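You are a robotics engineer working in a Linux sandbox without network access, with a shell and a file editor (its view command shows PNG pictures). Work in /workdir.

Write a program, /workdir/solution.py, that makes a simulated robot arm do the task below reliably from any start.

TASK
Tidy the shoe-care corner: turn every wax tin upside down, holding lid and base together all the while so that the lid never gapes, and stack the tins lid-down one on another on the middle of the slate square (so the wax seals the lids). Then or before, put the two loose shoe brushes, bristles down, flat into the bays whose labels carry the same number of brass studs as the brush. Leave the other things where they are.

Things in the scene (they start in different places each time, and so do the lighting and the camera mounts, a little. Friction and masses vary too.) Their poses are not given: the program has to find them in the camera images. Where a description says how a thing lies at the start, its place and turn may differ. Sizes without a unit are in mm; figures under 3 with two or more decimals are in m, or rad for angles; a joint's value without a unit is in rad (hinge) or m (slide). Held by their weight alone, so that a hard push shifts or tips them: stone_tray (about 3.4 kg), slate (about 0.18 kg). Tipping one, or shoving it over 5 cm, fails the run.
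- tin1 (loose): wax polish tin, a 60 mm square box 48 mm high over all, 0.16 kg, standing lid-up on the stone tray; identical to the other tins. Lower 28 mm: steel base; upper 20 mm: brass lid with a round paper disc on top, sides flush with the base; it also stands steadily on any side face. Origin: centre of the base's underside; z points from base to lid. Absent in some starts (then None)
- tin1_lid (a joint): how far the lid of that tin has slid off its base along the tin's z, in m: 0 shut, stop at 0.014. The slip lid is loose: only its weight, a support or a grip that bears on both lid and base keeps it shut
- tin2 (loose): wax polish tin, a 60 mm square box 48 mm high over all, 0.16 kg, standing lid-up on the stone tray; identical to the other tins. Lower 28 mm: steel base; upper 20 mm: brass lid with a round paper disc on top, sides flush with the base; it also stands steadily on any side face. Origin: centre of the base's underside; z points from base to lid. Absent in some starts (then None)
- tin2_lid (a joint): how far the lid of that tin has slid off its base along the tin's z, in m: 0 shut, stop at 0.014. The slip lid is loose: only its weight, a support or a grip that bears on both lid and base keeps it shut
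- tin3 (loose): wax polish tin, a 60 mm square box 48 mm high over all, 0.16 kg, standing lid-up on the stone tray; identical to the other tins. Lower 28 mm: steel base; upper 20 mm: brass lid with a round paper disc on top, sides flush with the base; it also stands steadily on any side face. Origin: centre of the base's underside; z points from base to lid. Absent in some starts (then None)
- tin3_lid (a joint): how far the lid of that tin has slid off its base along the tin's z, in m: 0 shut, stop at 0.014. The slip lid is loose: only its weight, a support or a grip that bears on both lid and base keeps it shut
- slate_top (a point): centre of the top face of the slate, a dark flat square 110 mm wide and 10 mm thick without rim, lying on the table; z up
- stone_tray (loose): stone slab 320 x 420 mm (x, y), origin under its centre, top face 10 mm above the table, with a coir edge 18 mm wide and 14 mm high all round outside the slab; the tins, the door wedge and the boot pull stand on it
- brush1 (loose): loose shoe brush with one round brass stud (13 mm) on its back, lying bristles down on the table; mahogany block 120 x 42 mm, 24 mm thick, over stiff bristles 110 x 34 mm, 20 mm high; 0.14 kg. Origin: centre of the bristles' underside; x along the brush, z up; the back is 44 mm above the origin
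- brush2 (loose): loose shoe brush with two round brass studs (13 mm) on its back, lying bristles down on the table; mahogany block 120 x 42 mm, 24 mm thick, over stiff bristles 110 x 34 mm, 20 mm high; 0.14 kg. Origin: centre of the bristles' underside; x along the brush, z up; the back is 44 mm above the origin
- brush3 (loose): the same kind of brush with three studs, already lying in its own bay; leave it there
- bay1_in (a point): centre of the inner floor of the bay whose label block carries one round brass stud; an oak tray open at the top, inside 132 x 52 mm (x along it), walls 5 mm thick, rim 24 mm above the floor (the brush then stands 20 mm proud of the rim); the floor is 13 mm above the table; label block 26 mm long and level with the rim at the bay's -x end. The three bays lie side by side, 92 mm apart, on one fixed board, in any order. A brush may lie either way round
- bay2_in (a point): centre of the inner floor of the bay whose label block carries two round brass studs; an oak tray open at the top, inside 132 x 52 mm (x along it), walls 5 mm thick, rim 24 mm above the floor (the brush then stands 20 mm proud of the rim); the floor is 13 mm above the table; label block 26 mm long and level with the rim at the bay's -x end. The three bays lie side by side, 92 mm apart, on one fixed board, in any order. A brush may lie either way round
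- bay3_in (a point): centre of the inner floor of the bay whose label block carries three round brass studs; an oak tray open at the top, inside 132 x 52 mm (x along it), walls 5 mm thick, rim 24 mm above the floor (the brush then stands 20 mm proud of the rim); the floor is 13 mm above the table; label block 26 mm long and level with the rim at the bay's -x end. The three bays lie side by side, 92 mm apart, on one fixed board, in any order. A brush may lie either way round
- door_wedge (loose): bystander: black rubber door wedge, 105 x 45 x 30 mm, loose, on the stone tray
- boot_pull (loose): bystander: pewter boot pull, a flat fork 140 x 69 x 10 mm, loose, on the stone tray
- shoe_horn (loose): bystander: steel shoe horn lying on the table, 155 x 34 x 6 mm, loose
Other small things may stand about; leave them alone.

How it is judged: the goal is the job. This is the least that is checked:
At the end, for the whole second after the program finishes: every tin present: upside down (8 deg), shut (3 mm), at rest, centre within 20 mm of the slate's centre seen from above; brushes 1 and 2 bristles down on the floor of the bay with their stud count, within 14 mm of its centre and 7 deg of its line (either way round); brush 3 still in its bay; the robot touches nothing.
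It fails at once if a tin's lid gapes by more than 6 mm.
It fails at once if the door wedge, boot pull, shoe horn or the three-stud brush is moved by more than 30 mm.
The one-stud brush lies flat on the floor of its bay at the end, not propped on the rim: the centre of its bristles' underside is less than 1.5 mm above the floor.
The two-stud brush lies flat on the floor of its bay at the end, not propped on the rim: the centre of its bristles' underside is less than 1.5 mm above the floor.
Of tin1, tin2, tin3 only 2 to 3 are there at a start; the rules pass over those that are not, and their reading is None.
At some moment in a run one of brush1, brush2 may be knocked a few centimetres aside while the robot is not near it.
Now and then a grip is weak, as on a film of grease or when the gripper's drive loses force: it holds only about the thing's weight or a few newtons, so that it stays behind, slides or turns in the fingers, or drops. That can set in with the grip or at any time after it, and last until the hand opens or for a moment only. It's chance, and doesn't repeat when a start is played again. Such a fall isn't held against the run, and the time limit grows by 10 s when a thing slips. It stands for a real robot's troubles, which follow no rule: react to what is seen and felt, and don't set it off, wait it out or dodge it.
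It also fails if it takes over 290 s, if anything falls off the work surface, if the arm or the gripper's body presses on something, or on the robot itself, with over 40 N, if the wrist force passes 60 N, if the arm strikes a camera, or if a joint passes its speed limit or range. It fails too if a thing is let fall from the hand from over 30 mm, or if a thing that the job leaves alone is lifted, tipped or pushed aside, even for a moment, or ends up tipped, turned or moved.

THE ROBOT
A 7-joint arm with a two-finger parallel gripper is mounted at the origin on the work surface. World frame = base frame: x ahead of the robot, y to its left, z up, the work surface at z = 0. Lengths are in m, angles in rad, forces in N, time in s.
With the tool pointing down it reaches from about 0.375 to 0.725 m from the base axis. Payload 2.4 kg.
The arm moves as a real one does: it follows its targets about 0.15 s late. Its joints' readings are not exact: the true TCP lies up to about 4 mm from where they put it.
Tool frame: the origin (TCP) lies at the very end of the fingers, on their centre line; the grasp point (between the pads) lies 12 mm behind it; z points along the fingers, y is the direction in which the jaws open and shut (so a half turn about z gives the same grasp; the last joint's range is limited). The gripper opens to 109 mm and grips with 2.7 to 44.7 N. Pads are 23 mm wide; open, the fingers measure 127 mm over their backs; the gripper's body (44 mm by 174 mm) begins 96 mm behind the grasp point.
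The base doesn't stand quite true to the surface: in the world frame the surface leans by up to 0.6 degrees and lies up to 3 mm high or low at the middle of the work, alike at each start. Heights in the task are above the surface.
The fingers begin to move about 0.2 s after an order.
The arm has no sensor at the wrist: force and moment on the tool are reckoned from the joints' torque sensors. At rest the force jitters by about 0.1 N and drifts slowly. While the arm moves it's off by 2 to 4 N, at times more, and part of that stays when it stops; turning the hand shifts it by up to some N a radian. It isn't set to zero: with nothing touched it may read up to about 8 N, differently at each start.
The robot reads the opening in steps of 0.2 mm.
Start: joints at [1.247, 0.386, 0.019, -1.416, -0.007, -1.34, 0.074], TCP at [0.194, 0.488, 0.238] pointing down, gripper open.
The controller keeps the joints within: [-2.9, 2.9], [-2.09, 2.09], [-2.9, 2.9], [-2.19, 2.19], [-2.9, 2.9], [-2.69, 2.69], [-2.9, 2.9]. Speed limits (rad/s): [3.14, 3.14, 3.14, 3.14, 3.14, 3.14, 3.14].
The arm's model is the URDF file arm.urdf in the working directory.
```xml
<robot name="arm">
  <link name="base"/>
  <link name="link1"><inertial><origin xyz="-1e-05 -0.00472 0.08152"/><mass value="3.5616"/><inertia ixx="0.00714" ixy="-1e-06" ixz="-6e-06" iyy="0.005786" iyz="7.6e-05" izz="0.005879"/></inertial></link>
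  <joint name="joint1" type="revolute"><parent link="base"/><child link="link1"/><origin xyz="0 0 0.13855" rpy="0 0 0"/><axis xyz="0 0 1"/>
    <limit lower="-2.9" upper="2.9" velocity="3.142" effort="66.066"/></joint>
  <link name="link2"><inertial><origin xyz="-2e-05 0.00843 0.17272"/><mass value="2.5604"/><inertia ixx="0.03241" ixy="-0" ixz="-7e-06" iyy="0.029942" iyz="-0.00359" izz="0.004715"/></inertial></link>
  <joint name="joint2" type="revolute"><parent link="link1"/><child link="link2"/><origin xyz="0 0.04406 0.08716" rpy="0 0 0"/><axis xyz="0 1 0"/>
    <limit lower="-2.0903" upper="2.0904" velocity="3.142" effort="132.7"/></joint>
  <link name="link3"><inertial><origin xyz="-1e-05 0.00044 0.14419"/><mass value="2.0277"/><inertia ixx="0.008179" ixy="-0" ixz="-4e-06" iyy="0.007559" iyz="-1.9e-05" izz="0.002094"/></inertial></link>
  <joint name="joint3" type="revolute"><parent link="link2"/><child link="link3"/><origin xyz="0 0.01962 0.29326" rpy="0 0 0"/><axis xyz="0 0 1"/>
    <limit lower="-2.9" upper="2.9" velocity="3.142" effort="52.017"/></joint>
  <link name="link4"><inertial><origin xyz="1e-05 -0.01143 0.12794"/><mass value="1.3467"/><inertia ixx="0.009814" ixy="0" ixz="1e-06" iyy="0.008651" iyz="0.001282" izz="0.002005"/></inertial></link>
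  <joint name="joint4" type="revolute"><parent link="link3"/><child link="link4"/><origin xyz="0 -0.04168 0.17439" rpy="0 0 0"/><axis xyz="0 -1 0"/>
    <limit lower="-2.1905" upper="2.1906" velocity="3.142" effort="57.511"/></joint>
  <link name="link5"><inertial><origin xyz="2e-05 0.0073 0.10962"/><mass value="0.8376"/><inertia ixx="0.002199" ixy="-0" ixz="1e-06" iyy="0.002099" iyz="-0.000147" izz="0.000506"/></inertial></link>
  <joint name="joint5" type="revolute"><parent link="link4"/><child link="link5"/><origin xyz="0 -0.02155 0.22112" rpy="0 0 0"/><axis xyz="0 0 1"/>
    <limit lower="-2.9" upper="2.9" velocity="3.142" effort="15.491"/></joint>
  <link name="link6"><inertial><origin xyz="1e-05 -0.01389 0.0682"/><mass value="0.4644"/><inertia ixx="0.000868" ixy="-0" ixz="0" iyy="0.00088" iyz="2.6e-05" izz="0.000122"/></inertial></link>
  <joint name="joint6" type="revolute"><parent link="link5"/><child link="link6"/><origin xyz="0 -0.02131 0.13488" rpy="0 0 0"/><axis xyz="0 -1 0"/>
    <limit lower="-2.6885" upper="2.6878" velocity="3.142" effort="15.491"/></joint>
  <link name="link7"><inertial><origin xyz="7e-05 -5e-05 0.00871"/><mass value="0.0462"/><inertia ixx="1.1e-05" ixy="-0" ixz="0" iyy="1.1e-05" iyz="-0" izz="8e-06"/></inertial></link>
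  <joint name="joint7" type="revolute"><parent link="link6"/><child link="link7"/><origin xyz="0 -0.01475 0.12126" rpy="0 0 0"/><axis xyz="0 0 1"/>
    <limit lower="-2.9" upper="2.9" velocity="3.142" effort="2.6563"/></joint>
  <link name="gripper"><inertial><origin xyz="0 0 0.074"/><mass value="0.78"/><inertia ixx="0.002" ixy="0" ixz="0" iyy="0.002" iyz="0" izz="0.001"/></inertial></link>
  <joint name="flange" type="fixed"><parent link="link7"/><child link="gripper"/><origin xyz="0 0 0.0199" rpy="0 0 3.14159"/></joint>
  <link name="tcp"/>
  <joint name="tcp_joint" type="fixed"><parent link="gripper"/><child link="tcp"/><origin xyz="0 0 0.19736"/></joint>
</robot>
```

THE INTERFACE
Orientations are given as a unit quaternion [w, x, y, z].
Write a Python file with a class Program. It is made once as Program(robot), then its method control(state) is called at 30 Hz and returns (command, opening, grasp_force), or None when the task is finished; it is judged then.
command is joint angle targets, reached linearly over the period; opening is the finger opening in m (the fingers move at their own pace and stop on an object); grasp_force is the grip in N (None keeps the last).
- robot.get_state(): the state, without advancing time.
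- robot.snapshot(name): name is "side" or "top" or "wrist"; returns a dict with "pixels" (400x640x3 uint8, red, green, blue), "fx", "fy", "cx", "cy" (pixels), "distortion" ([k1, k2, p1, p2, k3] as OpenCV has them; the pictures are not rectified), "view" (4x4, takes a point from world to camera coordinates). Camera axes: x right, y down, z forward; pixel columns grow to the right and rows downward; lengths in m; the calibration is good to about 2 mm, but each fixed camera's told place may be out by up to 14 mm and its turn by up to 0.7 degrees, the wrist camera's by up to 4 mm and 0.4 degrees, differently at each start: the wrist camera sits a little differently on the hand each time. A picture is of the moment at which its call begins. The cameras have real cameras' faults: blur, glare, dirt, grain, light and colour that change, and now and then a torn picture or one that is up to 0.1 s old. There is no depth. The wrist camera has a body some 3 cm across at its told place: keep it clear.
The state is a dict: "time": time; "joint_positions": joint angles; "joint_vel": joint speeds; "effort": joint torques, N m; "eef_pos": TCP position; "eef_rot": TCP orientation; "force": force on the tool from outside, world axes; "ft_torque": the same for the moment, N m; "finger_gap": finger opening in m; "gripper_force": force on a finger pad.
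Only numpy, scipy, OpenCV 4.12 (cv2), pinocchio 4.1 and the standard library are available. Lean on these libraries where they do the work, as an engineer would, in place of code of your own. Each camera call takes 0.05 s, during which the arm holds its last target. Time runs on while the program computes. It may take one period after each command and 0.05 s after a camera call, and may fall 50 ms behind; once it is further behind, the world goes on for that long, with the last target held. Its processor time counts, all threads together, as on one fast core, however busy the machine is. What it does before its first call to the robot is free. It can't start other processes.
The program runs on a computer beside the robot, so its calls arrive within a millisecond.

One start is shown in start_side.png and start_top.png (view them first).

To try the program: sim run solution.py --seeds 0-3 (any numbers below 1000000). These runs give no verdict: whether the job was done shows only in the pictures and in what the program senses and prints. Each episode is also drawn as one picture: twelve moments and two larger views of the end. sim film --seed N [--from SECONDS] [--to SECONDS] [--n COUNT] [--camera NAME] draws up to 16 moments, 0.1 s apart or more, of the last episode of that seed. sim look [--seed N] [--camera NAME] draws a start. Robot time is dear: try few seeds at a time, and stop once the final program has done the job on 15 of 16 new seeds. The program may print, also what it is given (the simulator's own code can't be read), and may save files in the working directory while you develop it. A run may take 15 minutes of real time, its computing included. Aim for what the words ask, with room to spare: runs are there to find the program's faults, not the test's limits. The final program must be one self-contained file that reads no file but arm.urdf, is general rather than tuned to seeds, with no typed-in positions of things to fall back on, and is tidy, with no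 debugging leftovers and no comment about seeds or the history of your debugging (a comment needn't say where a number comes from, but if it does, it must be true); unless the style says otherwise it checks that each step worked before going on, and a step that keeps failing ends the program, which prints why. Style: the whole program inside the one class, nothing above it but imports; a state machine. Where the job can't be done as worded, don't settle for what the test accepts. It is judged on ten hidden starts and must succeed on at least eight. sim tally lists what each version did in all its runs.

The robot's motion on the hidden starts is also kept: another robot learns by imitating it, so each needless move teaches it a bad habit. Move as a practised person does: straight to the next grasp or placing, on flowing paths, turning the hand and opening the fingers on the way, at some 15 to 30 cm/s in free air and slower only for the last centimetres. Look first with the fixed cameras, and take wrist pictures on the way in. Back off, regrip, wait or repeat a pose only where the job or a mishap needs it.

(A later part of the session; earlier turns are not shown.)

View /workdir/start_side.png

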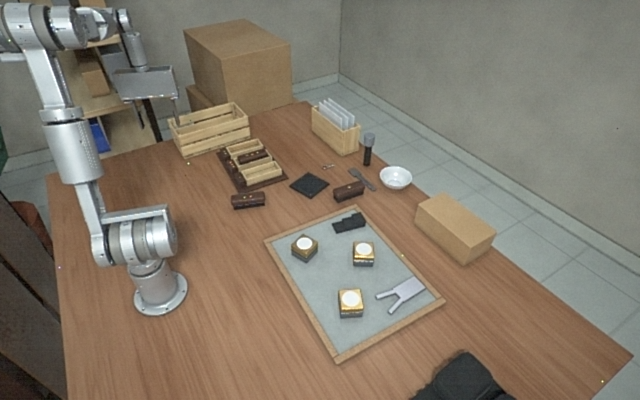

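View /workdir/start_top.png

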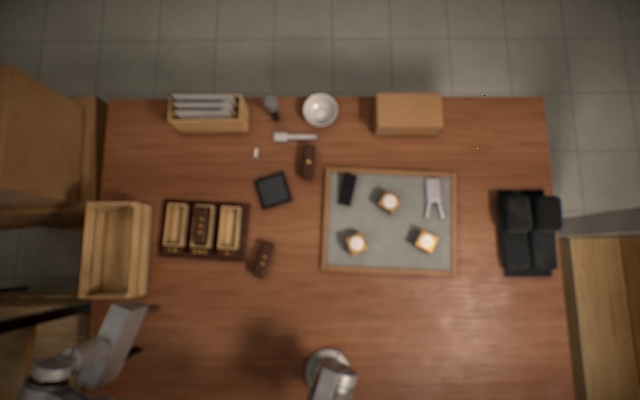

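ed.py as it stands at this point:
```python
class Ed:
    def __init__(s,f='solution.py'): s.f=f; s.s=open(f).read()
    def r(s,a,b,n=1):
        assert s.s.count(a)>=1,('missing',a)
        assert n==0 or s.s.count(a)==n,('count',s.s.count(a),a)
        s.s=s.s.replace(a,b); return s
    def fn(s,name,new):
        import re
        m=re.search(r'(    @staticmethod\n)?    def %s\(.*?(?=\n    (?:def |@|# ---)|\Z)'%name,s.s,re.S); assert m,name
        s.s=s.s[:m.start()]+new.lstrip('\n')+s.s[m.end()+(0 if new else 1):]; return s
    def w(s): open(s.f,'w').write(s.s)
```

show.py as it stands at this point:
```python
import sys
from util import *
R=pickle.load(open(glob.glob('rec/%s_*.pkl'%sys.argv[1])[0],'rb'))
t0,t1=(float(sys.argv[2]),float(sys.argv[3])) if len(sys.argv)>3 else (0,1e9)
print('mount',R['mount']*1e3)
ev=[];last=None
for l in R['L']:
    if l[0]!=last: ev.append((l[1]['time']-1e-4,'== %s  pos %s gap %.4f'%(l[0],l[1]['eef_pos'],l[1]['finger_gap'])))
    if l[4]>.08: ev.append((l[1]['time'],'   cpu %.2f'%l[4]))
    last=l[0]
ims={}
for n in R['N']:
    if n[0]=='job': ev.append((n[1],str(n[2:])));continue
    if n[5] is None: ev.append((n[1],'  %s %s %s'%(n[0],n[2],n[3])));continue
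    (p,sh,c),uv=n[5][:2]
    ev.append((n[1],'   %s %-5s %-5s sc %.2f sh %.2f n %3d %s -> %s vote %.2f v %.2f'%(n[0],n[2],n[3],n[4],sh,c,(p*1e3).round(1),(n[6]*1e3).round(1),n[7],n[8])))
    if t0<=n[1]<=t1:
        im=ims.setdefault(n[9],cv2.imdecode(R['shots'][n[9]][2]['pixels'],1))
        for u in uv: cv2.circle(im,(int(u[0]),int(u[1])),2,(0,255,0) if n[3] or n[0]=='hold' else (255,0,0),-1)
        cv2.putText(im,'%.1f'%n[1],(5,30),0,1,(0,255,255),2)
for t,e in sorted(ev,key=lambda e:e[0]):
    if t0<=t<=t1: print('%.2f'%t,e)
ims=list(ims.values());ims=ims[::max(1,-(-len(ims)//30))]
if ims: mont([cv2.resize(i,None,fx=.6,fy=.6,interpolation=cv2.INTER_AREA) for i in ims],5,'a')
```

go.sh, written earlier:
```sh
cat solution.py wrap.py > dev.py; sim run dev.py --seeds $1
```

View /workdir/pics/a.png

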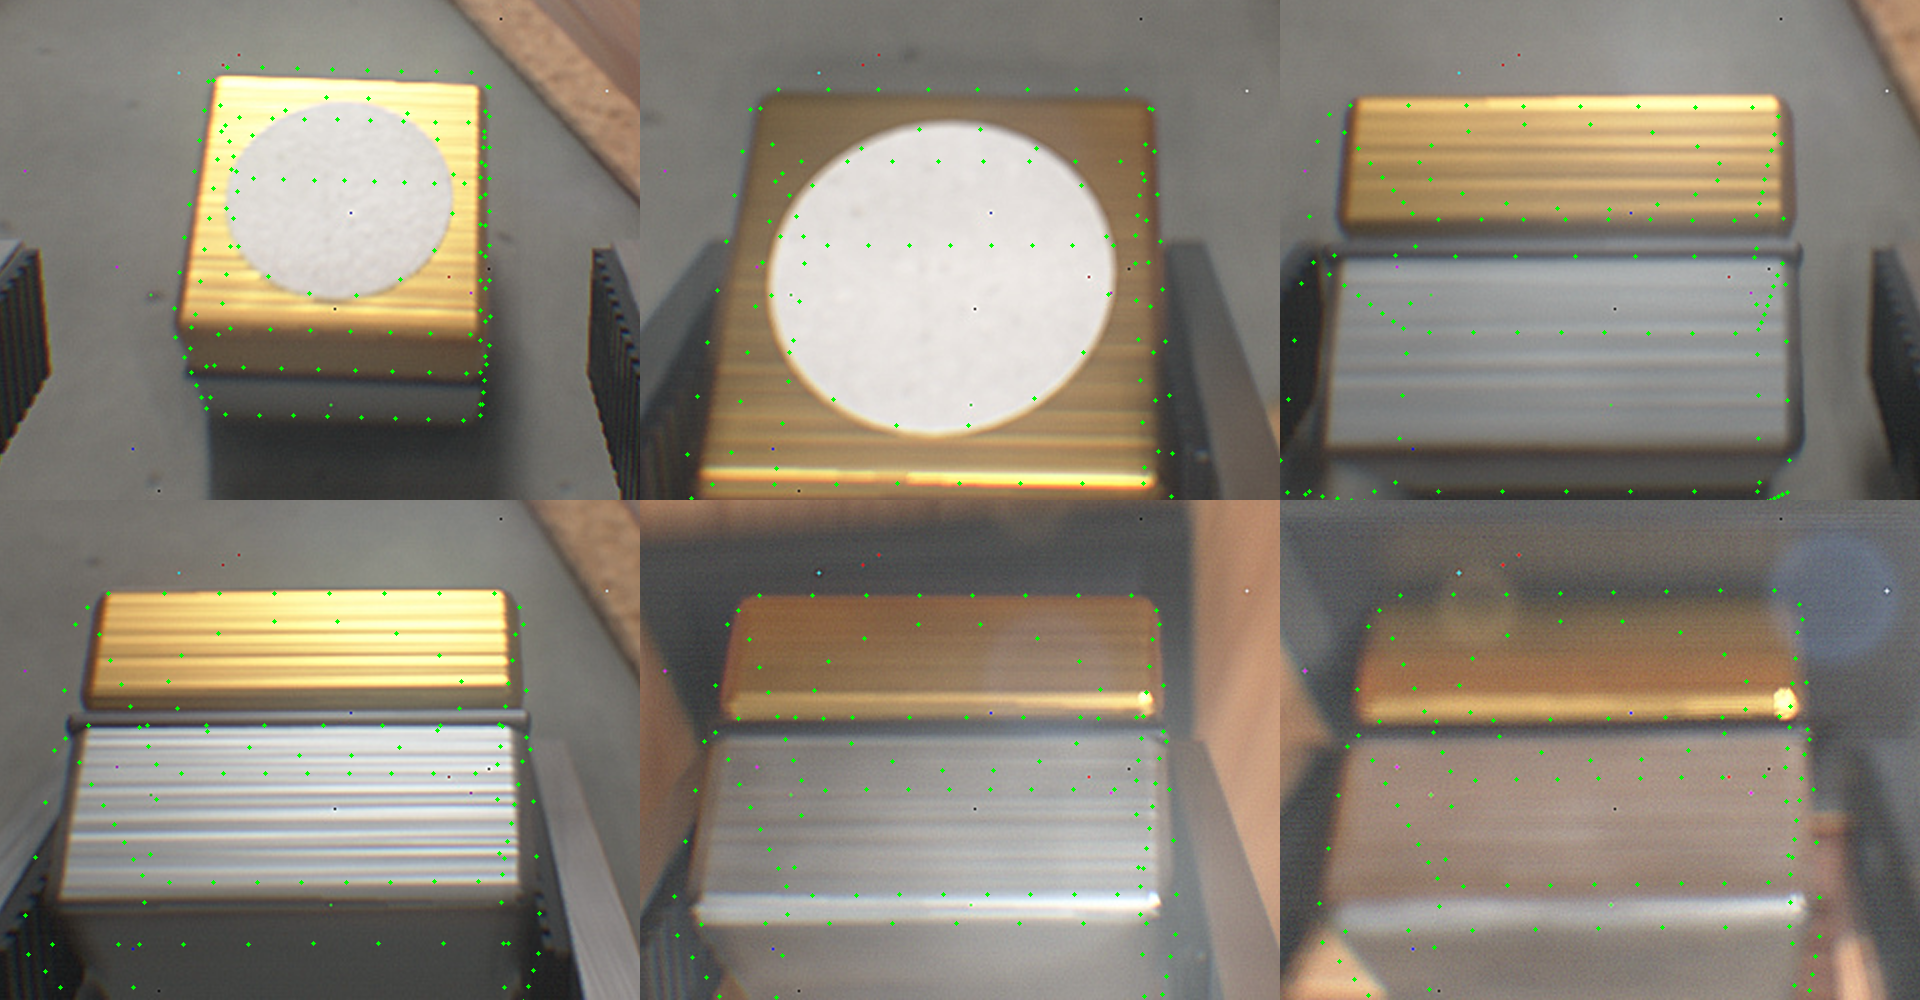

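```bash
cd /workdir; python3 - <<'E'
from ed import Ed
e=Ed()
e.r("import copy\n","import copy\nfrom collections import deque\n")
e.r("        self.final_checks = 0\n","        self.forces, self.final_checks = deque(maxlen=15), 0\n")
e.r("        self.state = state\n        while True","        self.state = state\n        self.forces.append(state[\"force\"])\n        while True")
e.fn('tin_faces','''
    def tin_faces(self, inset=0.0):
        """The tin about its centre, z from base to lid. inset allows for its rounded edges."""
        base, lid, end = 0.060 - 2 * inset, 0.060 - 3 * inset, 0.024 - inset
        underside = [(self.plate(base, base, -end, None)[0][0][::-1], self.STEEL)]
        return (underside + self.walls(base, base, -end, 0.004 - inset, self.STEEL)
                + self.block(lid, lid, 0.004 + inset / 2, end, self.BRASS) + self.disc(0.048, 0.024, self.PAPER))
''')
e.r('self.outline(self.faces["tin"], 0.008)','self.outline(self.tin_faces(0.0009), 0.008)')
e.r('self.outline(rims, 0.010)','self.outline(rims, 0.007)')
e.fn('approach','''
    def approach(self):
        """Fly to the grasp, steering by wrist pictures; the last stretch needs the thing in sight."""
        job, thing = self.job, self.job.thing
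        self.opening = job.width + 0.026
        grasp, here = self.grasp_pose(), self.goal()
        thing.sightings.clear()
        if self.straddles(grasp):
            end = self.glide(grasp - here)
            yield from self.wait_until(end - 0.45)
            trouble = yield from self.steer(np.zeros(5), 2, end - 0.3, end + 0.8)
        else:
            slant = np.tan(0.75 * job.lean)
            back = np.array([-slant * np.cos(grasp[3]), -slant * np.sin(grasp[3]), 1, 0, 0])
            near, setoff = 0.046 if thing.kind == "tin" else 0.034, self.clock
            if not self.board.sightings:  # The first flight curves over the board, to read its labels.
                over = self.apply(self.pose_of(self.board), np.array([-0.04, 0.0, 0.23]))
                setoff += 0.55 * (self.glide(np.r_[over, grasp[3], 0.0] - here) - setoff)
            arrival = self.travel(grasp + 0.105 * back, setoff)
            end = self.glide((near - 0.105) * back, 0.85, arrival - 0.45)
            trouble = yield from self.steer(near * back, 2, end - 0.4, end + 1.0)
            if not trouble:
                end = self.glide(-near * back, 0.8)
                trouble = yield from self.steer(np.zeros(5), 0, end - 0.35, end)
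        while not trouble and self.clock < self.end_of_moves() - 0.05:
            yield
            trouble = self.bumped()
        return self.mishap(trouble, "recover") if trouble else "grasp"
''')
e.fn('grasp','''
    def grasp(self):
        """Close the fingers and check that they hold the thing firmly, at its width and at the right place."""
        job, thing, start = self.job, self.job.thing, self.state["time"]
        self.opening = 0.0
        while not self.firm() and self.state["time"] < start + 1.2 and self.state["finger_gap"] > job.width - 0.008:
            yield
        pic = yield from self.look()
        grip = np.linalg.inv(pic.tool) @ self.pose_of(thing)
        grip[1, 3] = 0.0
        grip[:3, :3] = (self.hand_frame([0, 0, 0, job.quarter, job.lean])[:3, :3].T
                        @ self.frame(pitch=thing.pitch)[:3, :3])
        self.hold = SimpleNamespace(grip=grip, slip=np.zeros(3), gap=self.state["finger_gap"], doubts=0)
        shift = self.seat_hold(pic)
        fits = abs(self.hold.gap - job.width) < 0.004 and abs(shift) < 0.007
        if fits and self.firm():
            return "carry"
        self.hold = None
        yield from self.open_fingers()
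        return self.mishap("was not gripped well", "choose" if fits else "recover")
''')
e.fn('carry','''
    def carry(self):
        """Take the thing to its place, watching it in the hand, and lower it until it is felt to touch."""
        job, thing, above = self.job, self.job.thing, np.array([0, 0, 0.005, 0, 0])
        if job.place == "bay":
            if self.slot_for(thing) is None:
                yield from self.read_labels()
            job.slot = self.slot_for(thing)
            if job.slot is None:
                job.place = "spot"
                self.mishap("has studs that could not be matched to a label", None)
        self.travel(self.place_pose() + above)
        rest, slips = 6, 0
        while self.clock < self.end_of_moves() - 0.2 and not self.bumped():
            yield
            rest -= 1
            if self.dropped():
                return self.lost_hold()
            if rest > 0 or self.clock > self.end_of_moves() - 0.3:
                continue
            pic = yield from self.look()
            slipped = self.track_hold(pic)
            rest = 1 if self.hold.doubts else 4
            if slipped is None:
                return self.lost_hold()
            if slipped and slips < 4:
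                slips += 1
                self.halt()
                self.answer_slip(slips == 1)
                self.travel(self.place_pose() + above)
                continue
            if job.place == "bay" and self.in_view(self.board):
                self.sight(pic, self.board)
            self.nudge(self.place_pose() + above)
        touched = yield from self.lower()
        if self.dropped():
            return self.lost_hold()
        if not touched:
            self.mishap("was lowered without its support being felt", None)
        return "release"
''')
e.fn('release','''
    def release(self):
        """Let go, and check with the wrist camera that the thing stands where it was meant to."""
        job, thing = self.job, self.job.thing
        self.settle(thing, self.tool_pose(self.state) @ self.held_pose())
        self.hold = None
        yield from self.open_fingers()
        if job.place == "spot":
            return "choose"
        for _ in range(3):
            pic = yield from self.look()
            if job.place == "bay":
                self.sight(pic, self.board)
            if self.sight(pic, thing) and self.in_place(thing):
                thing.done = True
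                return "choose"
        return self.mishap("is not seen in its place", "recover")
''')
e.fn('recover','''
    def recover(self):
        """Look from above for a thing that has fallen or moved, and find how it lies now."""
        thing = self.job.thing
        if self.opening == 0.0:
            yield from self.open_fingers()
        self.halt()
        for attempt in range(3):
            if attempt and not self.find_stray(thing):
                continue
            self.travel(self.viewpoint(thing, 0.16 + 0.03 * attempt))
            yield from self.wait_until(self.clock + 0.6)
            self.opening = 0.109
            yield from self.wait_until(self.end_of_moves() + 0.1)
            for _ in range(2):
                pic = yield from self.look()
                if self.identify(pic, thing):
                    thing.done = self.in_place(thing)
                    return "choose"
        return self.give_up(f"a {thing.kind} can't be found again in a pose that the hand can deal with")
''')
e.fn('steer','''
    def steer(self, offset, sightings, until, deadline):
        """Keep the path's end at offset from the grasp pose, until a time and a number of sightings.

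        Returns what went wrong, if anything.
        """
        thing, rest = self.job.thing, 0
        while self.clock < until or len(thing.sightings) < sightings:
            if self.clock > deadline:
                return "is not in sight"
            if self.bumped():
                return self.bumped()
            wanted = [thing]
            if abs(self.board.vote) < 1.5 and thing.kind == "brush":
                wanted.append(self.board)
            if not any(t.done for t in self.tins):
                wanted.append(self.slate)
            wanted, rest = [t for t in wanted if self.in_view(t)], rest - 1
            if rest > 0 or not wanted:
                yield
                continue
            rest = 5
            pic = yield from self.look()
            for other in wanted[:2]:
                self.sight(pic, other)
            self.nudge(self.grasp_pose() + offset)
        return None
''')
e.fn('lower','''
    def lower(self):
        """Creep down until the upward force rises. Returns whether it did."""
        start = self.clock
        while self.clock < start + 1.3 and not self.dropped():
            if self.force_rise()[2] > 4.0 or self.bumped():
                self.halt(self.state["eef_pos"][2])
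                return True
            self.origin[2] -= 0.018 * min(1.0, (self.clock - start) / 0.2) * self.PERIOD
            yield
        return False

    def force_rise(self):
        return self.forces[-1] - np.median(list(self.forces)[:-3] or list(self.forces), axis=0)

    def bumped(self):
        if np.linalg.norm(self.force_rise()) < 12.0:
            return None
        self.halt(self.state["eef_pos"][2])
        return "was reached for, but the hand met something"

    def firm(self):
        return self.state["gripper_force"] > 0.6 * self.GRIP
''')
e.r('''    def answer_slip(self):''','''    def answer_slip(self, first):''').r('''        self.mishap("moved in the fingers", None)
''','''        if first:
            self.mishap("moved in the fingers", None)
''')
e.r('''job.place, job.spot, job.end_heading = "spot", job.thing.at[:2].copy(), self.current()[3]''','''job.place, job.end_heading = "spot", self.current()[3]''')
e.r('''        return job.spot, job.thing.at[2] - self.centre_height(job.thing.kind, job.thing.pitch)''','''        if np.linalg.norm(job.spot - job.thing.at[:2]) > 0.04:
            return job.spot, self.support(job.spot)
        return job.spot, job.thing.at[2] - self.centre_height(job.thing.kind, job.thing.pitch)''')
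e.r("quarter=heading - brush.at[3], end_heading=end)","quarter=heading - brush.at[3], end_heading=end, spot=spot)")
e.r('''        options, cache = [], {}
        for heading in self.headings(brush''','''        spot, options, cache = brush.home if self.on_board(brush.at[:2]) else brush.at[:2].copy(), [], {}
        for heading in self.headings(brush''')
e.r('''        thing.sightings.clear()
        if thing.kind == "tin":
            thing.pitch =''','''        thing.sightings.clear()
        thing.known = True
        if thing.kind == "tin":
            thing.pitch =''')
e.r("weight=0.0, home","known=False, home")
e.r("thing.at, thing.weight = at, weights.sum()","thing.at, thing.known = at, True")
e.r("    def route_cost(",'''    def viewpoint(self, thing, height):
        """A hand pose near the present one from which the wrist camera sees the place of a thing."""
        lean, options = -0.2 if thing.kind == "tin" else 0.0, []
        for heading in self.headings(self.goal()[3], np.pi / 6, thing.at):
            pose = np.array([0, 0, thing.at[2] + height, heading, lean])
            camera = self.hand_frame(pose) @ self.camera
            aim = camera[:3, 3] + camera[:3, 2] * (thing.at[2] - camera[2, 3]) / camera[2, 2]
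            pose[:2] = thing.at[:2] - aim[:2]
            pose[:2] *= np.clip(np.linalg.norm(pose[:2]), 0.39, 0.70) / np.linalg.norm(pose[:2])
            options.append((self.route_cost([pose], thing, 0.083, {}), pose))
        return min(options, key=lambda o: o[0])[1]

    def route_cost(''')
e.fn('sight','''
    def sight(self, pic, thing):
        """Measure a thing in a wrist picture and merge that with the earlier sightings."""
        kind, centre = thing.kind, thing.at[:2]
        if self.hold:
            pic = self.shifted(pic, np.zeros(2))
            self.cover(pic, self.brush_faces(1), pic.tool @ self.held_pose(), 5)
        guesses = []
        if kind == "brush":
            score, guess, studs = self.spot_brush(pic, thing.at, 0.02 if thing.known else 0.08)
            edges, guesses = self.edges[kind, studs], [guess] * (score > 0.5)
        else:
            edges = self.edges[kind]
            if thing.known:
                guesses.append(thing.at[[0, 1, 3]])
            if not thing.known or kind == "tin":
                faces = self.board_faces([self.taken_slot]) if kind == "board" else self.faces[kind]
                yaws = thing.at[3] + np.radians((-6, 0, 6) if kind == "tin" and not thing.known else (0,))
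                score, guess = self.best_match(pic, faces, self.frame(z=thing.at[2], pitch=thing.pitch), yaws, centre,
                                               0.021 if thing.known else 0.036, 0.003, self.ground(centre))
                guesses += [guess] * (score > 0.3)
        drift = np.linalg.norm(pic.twist[:3] + np.cross(pic.twist[3:], thing.at[:3] - pic.tool[:3, 3]))
        distance = np.linalg.norm(pic.eye - thing.at[:3])
        fits = [self.fit_thing(pic, edges, np.r_[g[:2], thing.at[2], g[2]], thing.pitch, 1 + 2.5 * drift / distance)
                for g in guesses]
        if kind == "tin":
            fits = [f for f in fits if self.lid_contrast(pic, self.frame(*f[0], thing.pitch)) > 0.15]
        at, share, count = max(fits, key=lambda f: f[1], default=(None, 0.0, 0))
        if share < 0.55 or count < (45 if kind == "board" else 24):
            return False
        thing.sightings.append((at, (0.5 + 15 * max(distance - 0.2, 0) + 15 * drift) ** -2))
        self.merge(thing)
        if kind == "brush":
            self.count_brush_studs(pic, thing, self.frame(*at))
        elif kind == "board":
            first, second = (self.stud_vote(pic, self.label_faces, self.frame(*at) @ self.frame(
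                self.LABEL_X, slot * self.BAY_PITCH), 0.038) for slot in self.free_slots())
            thing.vote += first - second
        return True

    def ground(self, xy):
        return self.STONE if self.on_tray(xy) else self.SLATE if self.support(xy) else self.TABLE

    def lid_contrast(self, pic, pose):
        """How much yellower the picture is on the brass of a tin at pose than on its steel and paper."""
        samples = {True: [], False: []}
        for corners, colour in self.faces["tin"]:
            p = self.apply(pose, corners)
            middle, normal = p.mean(0), np.cross(p[1] - p[0], p[2] - p[1])
            if normal @ (pic.eye - middle) > 0.15 * np.linalg.norm(normal) * np.linalg.norm(pic.eye - middle):
                brass = colour[0] > 2 * colour[2]
                share = 0.8 if colour == self.BRASS else 0.55
                samples[brass] += [middle + share * f * (p - middle) for f in (1.0, 0.9)]
        yellows = []
        for points in samples.values():
            uv = self.project(pic, np.vstack(points or [pic.eye])[None]).astype(np.float32)
            shown = ~self.unseen(pic, uv)
            if not points or not shown.any():
                return 0.0
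            yellows.append(np.median(self.tones(cv2.remap(pic.pixels, uv, None, cv2.INTER_LINEAR))[..., 2][shown]))
        return yellows[0] - yellows[1]
''')
e.r("float(scores[first]) - 0.25,","float(scores[first]),")
e.r("for factor in (1.5, 1.0):","for factor in (2.0, 1.0):")
e.fn('track_hold','''
    def held_edges(self):
        thing = self.job.thing
        return self.edges["tin" if thing.kind == "tin" else ("brush", 1 if thing.vote > 0 else 2)]

    def seat_hold(self, pic):
        """Measure how far the newly gripped thing stands along the heading from where it was thought to."""
        hold, lean = self.hold, self.job.lean
        along, shift = np.array([np.cos(lean), np.sin(lean), 0.0]), [0.0]
        for stride in (3.0, 1.0):
            shift, share, _ = self.fit_edges(pic, self.held_edges(), lambda p: pic.tool @ self.held_pose(p[0] * along),
                                             shift, [0.004], 8, stride)
        if share < 0.5:
            return 0.0
        hold.slip = shift[0] * along
        return shift[0]

    def track_hold(self, pic):
        """Follow the held thing in the hand. Returns whether it has slipped, or None if it is gone."""
        thing, hold, edges = self.job.thing, self.hold, self.held_edges()

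        def fit(slip, strides):
            for stride in strides:
                slip, share, count = self.fit_edges(pic, edges, lambda p: pic.tool @ self.held_pose(p), slip,
                                                    [0.002, 0.002, 0.02 * stride], 8, stride)
            if thing.kind == "tin" and self.lid_contrast(pic, pic.tool @ self.held_pose(slip)) < 0.1:
                share = 0.0
            return share * min(1.0, count / 24), slip

        share, slip = fit(hold.slip, (1.5,))
        before, after = (self.project(pic, self.apply(pic.tool @ self.held_pose(s), edges[0])) for s in (hold.slip, slip))
        if share > 0.55 and np.median(np.linalg.norm(after - before, axis=1)) < 9 and not hold.doubts > 2:
            hold.doubts = 0
            return False
        hold.doubts += 1
        if hold.doubts < 2:
            return False
        down = -pic.tool[2, [0, 2]]
        starts = [hold.slip + [*(drop * down), turn] for drop in np.arange(0, 0.031, 0.006)
                  for turn in np.radians([0, -15, 15, -35, 35, -60, 60])]
        best_share, best = max((fit(start, (3.0, 1.5)) for start in starts), key=lambda f: f[0])
        if best_share < 0.6:
            return None if hold.doubts > 3 else False
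        hold.doubts = 0
        if best_share < share + 0.1:
            best = slip
        moved = np.linalg.norm((best - hold.slip) * [1, 1, 0.03]) > 0.003
        hold.slip = best
        return moved
''')
e.r(" and not hold.doubts > 2","")
e.fn('identify','''
    def identify(self, pic, thing):
        """Search a wrist picture for a stray thing in every way that it may lie. Returns whether it is found."""
        centre, clear = thing.at[:2], self.shifted(pic, np.zeros(2))
        for other in self.tins + self.brushes:
            if other is not thing:
                self.cover(clear, self.faces["tin"] if other.kind == "tin" else self.brush_faces(1), self.pose_of(other), 3)
        self.cover(clear, self.brush_faces(3), self.bay_pose(self.taken_slot), 3)
        found = []
        if thing.kind == "brush":
            for slot in (-1, 0, 1):
                self.cover(clear, self.label_faces(1), self.bay_pose(slot) @ self.frame(self.LABEL_X, 0, -self.BAY_FLOOR))
            for z in (0.0, 0.012, 0.025, 0.038):
                score, guess, studs = self.spot_brush(clear, np.r_[centre, z, thing.at[3]], 0.13, anywhere=True)
                at, share, _ = self.fit_thing(pic, self.edges["brush", studs], np.r_[guess[:2], z, guess[2]], 0.0)
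                if score > 0.55 and (z < 0.02 or self.on_board(at[:2], 0.04)):
                    found.append((share, at, 0.0))
        else:
            places = [(clear, centre, 0.13, None)]
            if any(t.done for t in self.tins):
                places.append((pic, self.slate.at[:2], 0.035, self.stack_top()))
            for view, middle, reach, floor in places:
                for pitch, period in ((self.UPRIGHT, 90), (self.SIDEWAYS, 360), (self.LID_DOWN, 90)):
                    height, yaws = self.centre_height("tin", pitch), np.radians(range(0, period, 15))
                    for ground in (self.STONE, self.SLATE, self.TABLE):
                        _, guess = self.best_match(view, self.faces["tin"], self.frame(z=(floor or 0.008) + height, pitch=pitch),
                                                   yaws, middle, reach, 0.004, ground, 0.006)
                        z = (floor or self.support(guess[:2])) + height
                        at, share, count = self.fit_thing(view, self.edges["tin"], np.r_[guess[:2], z, guess[2]], pitch, 1.5)
                        at, share, count = self.fit_thing(view, self.edges["tin"], at, pitch)
                        if count > 30 and self.lid_contrast(view, self.frame(*at, pitch)) > 0.2:
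                            found.append((share, at, pitch))
        share, at, pitch = max(found, key=lambda f: f[0], default=(0.0, None, None))
        if share < 0.6:
            return False
        thing.at, thing.pitch, thing.known = at, pitch, True
        thing.sightings.clear()
        return True
''')
e.fn('find_stray','''
    def find_stray(self, thing):
        """Ask the fixed cameras where a stray thing may be. Returns whether they have a place to offer."""
        pics = self.fixed_pictures()
        for other in self.tins + self.brushes:
            for pic in pics:
                if other is not thing:
                    self.cover(pic, self.faces["tin"] if other.kind == "tin" else self.brush_faces(1), self.pose_of(other), 2)
        if thing.kind == "brush":
            found = self.find_brushes(pics, 1)
        else:
            found = [self.find(pics, self.faces["tin"], self.frame(z=0.035, pitch=pitch), np.radians(range(0, period, 30)),
                               0.005, ground, centre=thing.at[:2], reach=0.3, slack=0.015, margin=0.008)[0]
                     for pitch, period in ((self.UPRIGHT, 90), (self.SIDEWAYS, 360), (self.LID_DOWN, 90))
                     for ground in (self.STONE, self.TABLE)]
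        score, at, _ = max(found, key=lambda f: f[0])
        if score > 0.2:
            thing.at[:2] = at[:2]
        return score > 0.2
''')
e.r("def spot_brush(self, pic, at, reach):","def spot_brush(self, pic, at, reach, anywhere=False):").r("        if not self.on_board(at[:2]):\n","        if reach > 0.03 and not anywhere:\n")
e.r("def on_board(self, xy):","def on_board(self, xy, margin=0.0):").r("< [0.094, 0.138], axis","< np.array([0.094, 0.138]) + margin, axis")
e.fn('note','')
e.w()
e=Ed('wrap.py').r("""        r=super().track_hold(pic)
""","""        r=super().track_hold(pic)
        if s.job.thing.kind=='tin': s._lc=s.lid_contrast(pic,s._fit[3])
        else: s._lc=0
""").r("r,0,s._fit,s.hold.slip.copy(),0,0,","r,s._lc,s._fit,s.hold.slip.copy(),s.hold.doubts,s.state['gripper_force'],")
e.r("    def control","""    def seat_hold(s,pic):
        r=super().seat_hold(pic)
        s.N.append(('seat',s.state['time'],s.job.thing.kind,True,0,s._fit,s.hold.slip.copy(),0,s.state['gripper_force'],len(s.robot.shots)-1)); return r
    def identify(s,pic,thing):
        r=super().identify(pic,thing)
        ed=s.edges['tin' if thing.kind=='tin' else ('brush',1)]
        s.N.append(('ident',s.state['time'],thing.kind,r,0,((thing.at.copy(),0,0),s.project(pic,s.apply(s.pose_of(thing),ed[0]))),thing.at.copy(),thing.pitch,0,len(s.robot.shots)-1)); return r
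    def fit_thing(s,*a,**k):
        r=super().fit_thing(*a,**k)
        if getattr(s,'_best',None) is None or r[1]>s._best[0][1]: s._best=s._fit
        return r
    def control""").r("s._fit=None; s._m=[]","s._fit=None; s._m=[]; s._best=None").r("default=0),s._fit,thing.at.copy(),thing.vote,","default=0),s._best,thing.at.copy(),s.lid_contrast(pic,s._best[3]) if thing.kind=='tin' and s._best else thing.vote,").w()
E
sh go.sh 9; python3 show.py 4
```

```text
seed 9: ran (33.4 s, 3.67 s of it while the program computed)
  peaks (forces smoothed over 0.04 s; joint_speed as a share of its limit): {'wrist_N': 8.97, 'joint_speed': 0.74}
  printed:
    25.7 s: the tin is not seen in its place.
    Stopped: a tin can't be found again in a pose that the hand can deal with.
    rec/4_48.pkl
seed 9 drawn, picture: /workdir/pics/film_18_9.png
1 run
mount [-0.4061  1.7546 -1.6846]
0.00    cpu 1.85
0.00 ('brush', 'bay', array([0.56 , 0.082, 0.   , 0.   ]), array([0., 3., 0.]))
2.40   sight board False
2.62    sight board True  sc 0.36 sh 0.75 n  73 [500.6 393.8  -0.2  -6.2] -> [500.6 393.8  -0.2  -6.2] vote -0.35 v 0.26
2.83    sight board True  sc 0.00 sh 0.86 n 139 [498.9 395.6  -0.5  37.1] -> [499.7 394.7  -0.4  16.4] vote -1.30 v 0.29
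3.05    sight board True  sc 0.00 sh 0.72 n 206 [498.6 395.4  -0.   32.8] -> [499.3 395.   -0.2  22.4] vote -2.11 v 0.29
3.27   sight slate False
3.48   sight slate False
3.70    sight brush True  sc 0.84 sh 0.71 n  65 [ 563.    72.9   -0.2 -102.6] -> [ 563.    72.9   -0.2 -102.6] vote -0.68 v 0.29
3.70   sight slate False
3.92    sight brush True  sc 0.84 sh 0.62 n  72 [563.3  73.3  -0.1 -72.9] -> [563.2  73.1  -0.1 -86.6] vote -1.42 v 0.27
3.92   sight slate False
4.13    sight brush True  sc 0.80 sh 0.68 n  69 [563.   73.4  -0.1 -13.9] -> [563.1  73.2  -0.1 -57. ] vote -2.14 v 0.24
4.13   sight slate False
4.35    sight brush True  sc 0.89 sh 0.93 n  72 [562.7  73.2  -0.1 -26.6] -> [562.9  73.2  -0.1 -44. ] vote -2.92 v 0.16
4.35   sight slate False
4.43    sight brush True  sc 0.89 sh 0.96 n  72 [562.6  73.2  -0.1 -23.5] -> [562.8  73.2  -0.1 -36.8] vote -3.70 v 0.14
4.43   sight slate False
4.65    sight brush True  sc 0.90 sh 0.94 n  72 [562.3  73.1  -0.3 -20.8] -> [562.6  73.2  -0.2 -26.5] vote -4.37 v 0.13
4.87    sight brush True  sc 0.89 sh 0.97 n  63 [561.9  73.   -0.2 -20.6] -> [562.3  73.1  -0.2 -21.4] vote -5.01 v 0.08
5.18 == grasp  pos [0.5625 0.0729 0.0337] gap 0.0679
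5.65 == carry  pos [0.5624 0.0729 0.03  ] gap 0.0418
5.65    seat brush True  sc 0.00 sh 0.86 n  49 [-0.6] -> [-0.6 -0.  -0. ] vote 0.00 v 34.99
5.93    hold brush False sc 0.00 sh 0.96 n  49 [-0.9  0.3 -3.6] -> [-0.6 -0.  -0. ] vote 0.00 v 34.99
6.15    hold brush False sc 0.00 sh 0.94 n  49 [-0.6 -0.2 -5. ] -> [-0.6 -0.  -0. ] vote 0.00 v 34.99
6.37    hold brush False sc 0.00 sh 0.94 n  49 [-0.5 -0.3 -4.3] -> [-0.6 -0.  -0. ] vote 0.00 v 34.99
6.58    hold brush False sc 0.00 sh 0.94 n  49 [-0.5 -0.3 -3.5] -> [-0.6 -0.  -0. ] vote 0.00 v 34.99
6.80    hold brush False sc 0.00 sh 0.92 n  49 [-0.6 -0.2 -3.4] -> [-0.6 -0.  -0. ] vote 0.00 v 34.99
7.02    hold brush False sc 0.00 sh 0.94 n  49 [-0.7  0.2 -1.7] -> [-0.6 -0.  -0. ] vote 0.00 v 34.99
7.02    sight board True  sc 0.00 sh 0.70 n  84 [500.4 395.6  -0.3  23. ] -> [499.8 395.3  -0.2  22.7] vote -2.11 v 0.21
7.23    hold brush False sc 0.00 sh 0.90 n  49 [-0.6 -0.1 -4.2] -> [-0.6 -0.  -0. ] vote 0.00 v 34.99
7.23    sight board True  sc 0.00 sh 0.73 n  84 [499.9 392.2   0.3  17.1] -> [499.9 392.3   0.2  14.9] vote -2.11 v 0.07
8.05 == release  pos [0.5032 0.2987 0.0424] gap 0.0418
8.42 == approach  pos [0.5026 0.2991 0.042 ] gap 0.0602
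8.42    sight board True  sc 0.00 sh 0.84 n  95 [499.5 392.3   1.3  12.4] -> [499.5 392.3   1.1  13.3] vote -2.11 v 0.01
8.42    sight brush True  sc 0.85 sh 0.93 n  59 [502.9 298.1  12.8  10.3] -> [502.9 298.1  12.8  10.3] vote -5.72 v 0.01
8.42 ('brush', 'bay', array([0.295, 0.338, 0.   , 0.   ]), array([0., 1., 0.]))
8.50   sight slate False
8.72   sight slate False
8.93   sight slate False
9.15   sight slate False
9.37   sight slate False
9.58    sight brush True  sc 0.81 sh 0.87 n  47 [296.  340.4  -0.1  32.9] -> [296.  340.4  -0.1  32.9] vote 0.59 v 0.25
9.80    sight brush True  sc 0.90 sh 0.91 n  56 [294.4 340.8  -0.2  18.1] -> [295.  340.7  -0.1  23.9] vote 1.26 v 0.19
9.95    sight brush True  sc 0.91 sh 0.88 n  56 [293.4 340.8  -0.3  18.3] -> [294.2 340.7  -0.2  21. ] vote 1.98 v 0.13
10.17    sight brush True  sc 0.89 sh 0.89 n  56 [293.1 340.6  -0.3  17.1] -> [293.8 340.7  -0.3  19.5] vote 2.70 v 0.13
10.38    sight brush True  sc 0.80 sh 0.96 n  47 [292.9 340.7  -0.6  17.9] -> [293.4 340.7  -0.4  18.8] vote 3.35 v 0.10
10.67 == grasp  pos [0.2945 0.3406 0.0355] gap 0.0679
11.13 == carry  pos [0.2938 0.3405 0.0297] gap 0.0418
11.13    seat brush True  sc 0.00 sh 0.82 n  33 [-0.4] -> [-0.4 -0.  -0. ] vote 0.00 v 34.99
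11.42    hold brush False sc 0.00 sh 0.91 n  33 [-1.   1.  -2.3] -> [-0.4 -0.  -0. ] vote 0.00 v 13.86
11.63    hold brush False sc 0.00 sh 0.97 n  33 [ -0.1   2.4 -13.3] -> [-0.4 -0.  -0. ] vote 0.00 v 35.00
11.85    hold brush False sc 0.00 sh 0.94 n  33 [ -0.1   2.4 -15. ] -> [-0.4 -0.  -0. ] vote 0.00 v 35.00
12.07    hold brush False sc 0.00 sh 1.00 n  33 [ -0.3   2.9 -10.5] -> [-0.4 -0.  -0. ] vote 0.00 v 35.00
12.07    sight board True  sc 0.00 sh 0.81 n  88 [500.4 395.8   0.8  56.9] -> [499.5 392.3   1.1  13.3] vote -2.87 v 0.28
12.28    hold brush False sc 0.00 sh 0.97 n  33 [-0.3  3.  -8.7] -> [-0.4 -0.  -0. ] vote 0.00 v 35.00
12.28    sight board True  sc 0.00 sh 0.69 n 125 [499.7 393.2   1.7  47.1] -> [499.5 392.3   1.2  14.7] vote -2.87 v 0.30
12.50    hold brush False sc 0.00 sh 0.97 n  33 [ -0.2   2.7 -13.8] -> [-0.4 -0.  -0. ] vote 0.00 v 35.00
12.50    sight board True  sc 0.00 sh 0.67 n 166 [498.3 393.1   2.9  21.8] -> [499.5 392.3   1.2  13.7] vote -2.87 v 0.25
13.15 == release  pos [0.499  0.4849 0.0487] gap 0.0418
13.52 == approach  pos [0.4995 0.4844 0.0483] gap 0.0600
13.52    sight board True  sc 0.00 sh 0.90 n 120 [498.4 393.1   1.2  13.3] -> [499.  392.7   1.2  13.5] vote -2.87 v 0.01
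13.52    sight brush True  sc 0.83 sh 0.79 n  43 [500.7 483.5  19.1  60.3] -> [500.7 483.5  19.1  60.3] vote 4.05 v 0.01
13.52 ('tin', 'spot', array([ 0.457, -0.166,  0.034,  1.047]), array([-120., -110.,   50.]))
14.73   sight slate False
14.95    sight slate True  sc 0.62 sh 0.87 n  39 [472.6 177.5   0.5 238.6] -> [472.6 177.5   0.5 238.6] vote 0.00 v 0.31
15.17    sight slate True  sc 0.00 sh 0.95 n  37 [473.  177.5   0.8 236.7] -> [472.8 177.5   0.6 237.7] vote 0.00 v 0.33
15.38    sight slate False sc 0.00 sh 1.00 n  15 [473.7 177.4   0.6 247.7] -> [472.8 177.5   0.6 237.7] vote 0.00 v 0.32
15.80    sight tin   True  sc 0.31 sh 0.57 n  72 [ 458.9 -177.9   34.2 1296. ] -> [ 458.9 -177.9   34.2 1296. ] vote 0.21 v 0.26
16.02    sight tin   True  sc 0.49 sh 0.65 n  82 [ 455.2 -176.    34.3 1115.8] -> [ 455.2 -176.    34.3 1115.8] vote 0.43 v 0.21
16.23    sight tin   True  sc 0.54 sh 0.72 n  82 [ 456.  -172.9   34.3 1008.3] -> [ 455.2 -176.    34.3 1115.8] vote 0.31 v 0.18
16.45    sight tin   True  sc 0.55 sh 0.78 n  82 [ 456.2 -173.    34.2 1002.9] -> [ 456.1 -172.9   34.2 1005.3] vote 0.42 v 0.18
16.53    sight tin   True  sc 0.58 sh 0.79 n  82 [ 456.2 -172.9   34.2  996.4] -> [ 456.2 -172.9   34.2 1001.9] vote 0.43 v 0.19
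16.75    sight tin   True  sc 0.58 sh 0.85 n  82 [ 456.3 -173.1   34.1  994.7] -> [ 456.2 -173.    34.2  999.1] vote 0.45 v 0.14
16.97    sight tin   True  sc 0.65 sh 0.70 n  82 [ 456.2 -173.1   33.8  991. ] -> [ 456.2 -173.    34.   996. ] vote 0.47 v 0.12
17.25 == grasp  pos [ 0.4552 -0.1741  0.036 ] gap 0.0859
17.72 == carry  pos [ 0.4528 -0.1783  0.0288] gap 0.0598
17.72    seat tin   True  sc 0.00 sh 0.85 n  40 [0.3] -> [0.2 0.2 0. ] vote 0.00 v 34.96
18.00    hold tin   False sc 0.52 sh 1.00 n  40 [-0.8  2.  -5.3] -> [0.2 0.2 0. ] vote 0.00 v 34.96
18.22    hold tin   False sc 0.49 sh 1.00 n  40 [-0.9  2.1 -7.9] -> [0.2 0.2 0. ] vote 0.00 v 34.96
18.43    hold tin   False sc 0.68 sh 0.95 n  40 [ -1.1   2.6 -26.4] -> [0.2 0.2 0. ] vote 0.00 v 34.96
18.65    hold tin   False sc 0.65 sh 1.00 n  40 [ -1.    2.3 -25. ] -> [0.2 0.2 0. ] vote 0.00 v 34.96
18.87    hold tin   False sc 0.70 sh 1.00 n  40 [ -0.7   1.8 -17.2] -> [0.2 0.2 0. ] vote 0.00 v 34.96
19.08    hold tin   False sc 0.53 sh 0.95 n  40 [ -0.3   1.2 -10.3] -> [0.2 0.2 0. ] vote 0.00 v 34.96
19.80 == release  pos [ 0.4568 -0.1609  0.035 ] gap 0.0598
20.13 == approach  pos [ 0.4582 -0.1604  0.0346] gap 0.0734
20.13 ('tin', 'stack', array([ 0.455, -0.166,  0.041, -1.917]), array([-110.,  -76.,   50.]))
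21.40    sight tin   True  sc 0.81 sh 0.58 n  36 [  453.9  -164.     39.9 -1915.1] -> [  453.9  -164.     39.9 -1915.1] vote 0.85 v 0.01
21.62    sight tin   True  sc 0.56 sh 0.56 n  64 [  454.   -164.5    38.7 -1910.8] -> [  453.9  -164.2    39.4 -1913.3] vote 0.67 v 0.01
21.90 == grasp  pos [ 0.4513 -0.1671  0.0294] gap 0.0859
22.37 == carry  pos [ 0.4503 -0.1742  0.0313] gap 0.0598
22.37    seat tin   True  sc 0.00 sh 0.63 n  35 [0.5] -> [0.3 0.4 0. ] vote 0.00 v 34.94
22.65    hold tin   False sc 0.81 sh 0.60 n  35 [ -0.8   1.5 -24.6] -> [0.3 0.4 0. ] vote 0.00 v 34.94
22.87    hold tin   False sc 0.77 sh 0.60 n  35 [ -0.9   1.5 -24.7] -> [0.3 0.4 0. ] vote 0.00 v 34.94
23.08    hold tin   False sc 0.72 sh 0.57 n  35 [ -1.1   1.7 -30.6] -> [0.3 0.4 0. ] vote 0.00 v 34.94
23.30    hold tin   False sc 0.71 sh 0.63 n  35 [ -1.1   1.8 -36.8] -> [0.3 0.4 0. ] vote 0.00 v 34.94
23.52    hold tin   False sc 0.78 sh 0.60 n  35 [ -0.8   1.6 -28.6] -> [0.3 0.4 0. ] vote 0.00 v 34.94
23.73    hold tin   False sc 0.61 sh 0.74 n  35 [  0.    0.7 -17.3] -> [0.3 0.4 0. ] vote 0.00 v 34.94
23.95    hold tin   False sc 0.44 sh 0.63 n  35 [ 0.4  0.1 -8.4] -> [0.3 0.4 0. ] vote 0.00 v 34.94
24.17    hold tin   False sc 0.35 sh 0.83 n  35 [ 1.1 -1.4 22.8] -> [0.3 0.4 0. ] vote 0.00 v 34.94
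24.38    hold tin   False sc 0.57 sh 0.80 n  35 [ 0.9 -1.3 19.5] -> [0.3 0.4 0. ] vote 0.00 v 34.94
25.20 == release  pos [0.4711 0.1853 0.0234] gap 0.0598
25.57    sight tin   False sc 0.18 sh 0.43 n  46 [ 471.3  176.2   35.2 1839.9] -> [ 473.   177.4   33.6 1808.8] vote 0.30 v 0.01
25.65    sight tin   False sc 0.19 sh 0.43 n  47 [ 472.1  176.    35.4 1815.4] -> [ 473.   177.4   33.6 1808.8] vote 0.36 v 0.00
25.73 == recover  pos [0.4707 0.1856 0.0228] gap 0.0857
25.73    sight tin   False sc 0.18 sh 0.48 n  48 [ 471.9  175.4   35.6 1824.6] -> [ 473.   177.4   33.6 1808.8] vote 0.32 v 0.00
26.98    cpu 0.36
26.98    ident tin   False sc 0.00 sh 0.00 n   0 [ 473.   177.4   33.6 1808.8] -> [ 473.   177.4   33.6 1808.8] vote 3.14 v 0.00
27.31    cpu 0.81
27.31    ident tin   False sc 0.00 sh 0.00 n   0 [ 473.   177.4   33.6 1808.8] -> [ 473.   177.4   33.6 1808.8] vote 3.14 v 0.00
29.18    cpu 0.33
29.18    ident tin   False sc 0.00 sh 0.00 n   0 [ 243.   152.4   33.6 1808.8] -> [ 243.   152.4   33.6 1808.8] vote 3.14 v 0.00
29.47    cpu 0.76
29.47    ident tin   False sc 0.00 sh 0.00 n   0 [ 243.   152.4   33.6 1808.8] -> [ 243.   152.4   33.6 1808.8] vote 3.14 v 0.00
31.13    cpu 0.37
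31.13    ident tin   False sc 0.00 sh 0.00 n   0 [ 228.   154.9   33.6 1808.8] -> [ 228.   154.9   33.6 1808.8] vote 3.14 v 0.00
31.51    cpu 0.44
31.51    ident tin   False sc 0.00 sh 0.00 n   0 [ 228.   154.9   33.6 1808.8] -> [ 228.   154.9   33.6 1808.8] vote 3.14 v 0.00
```

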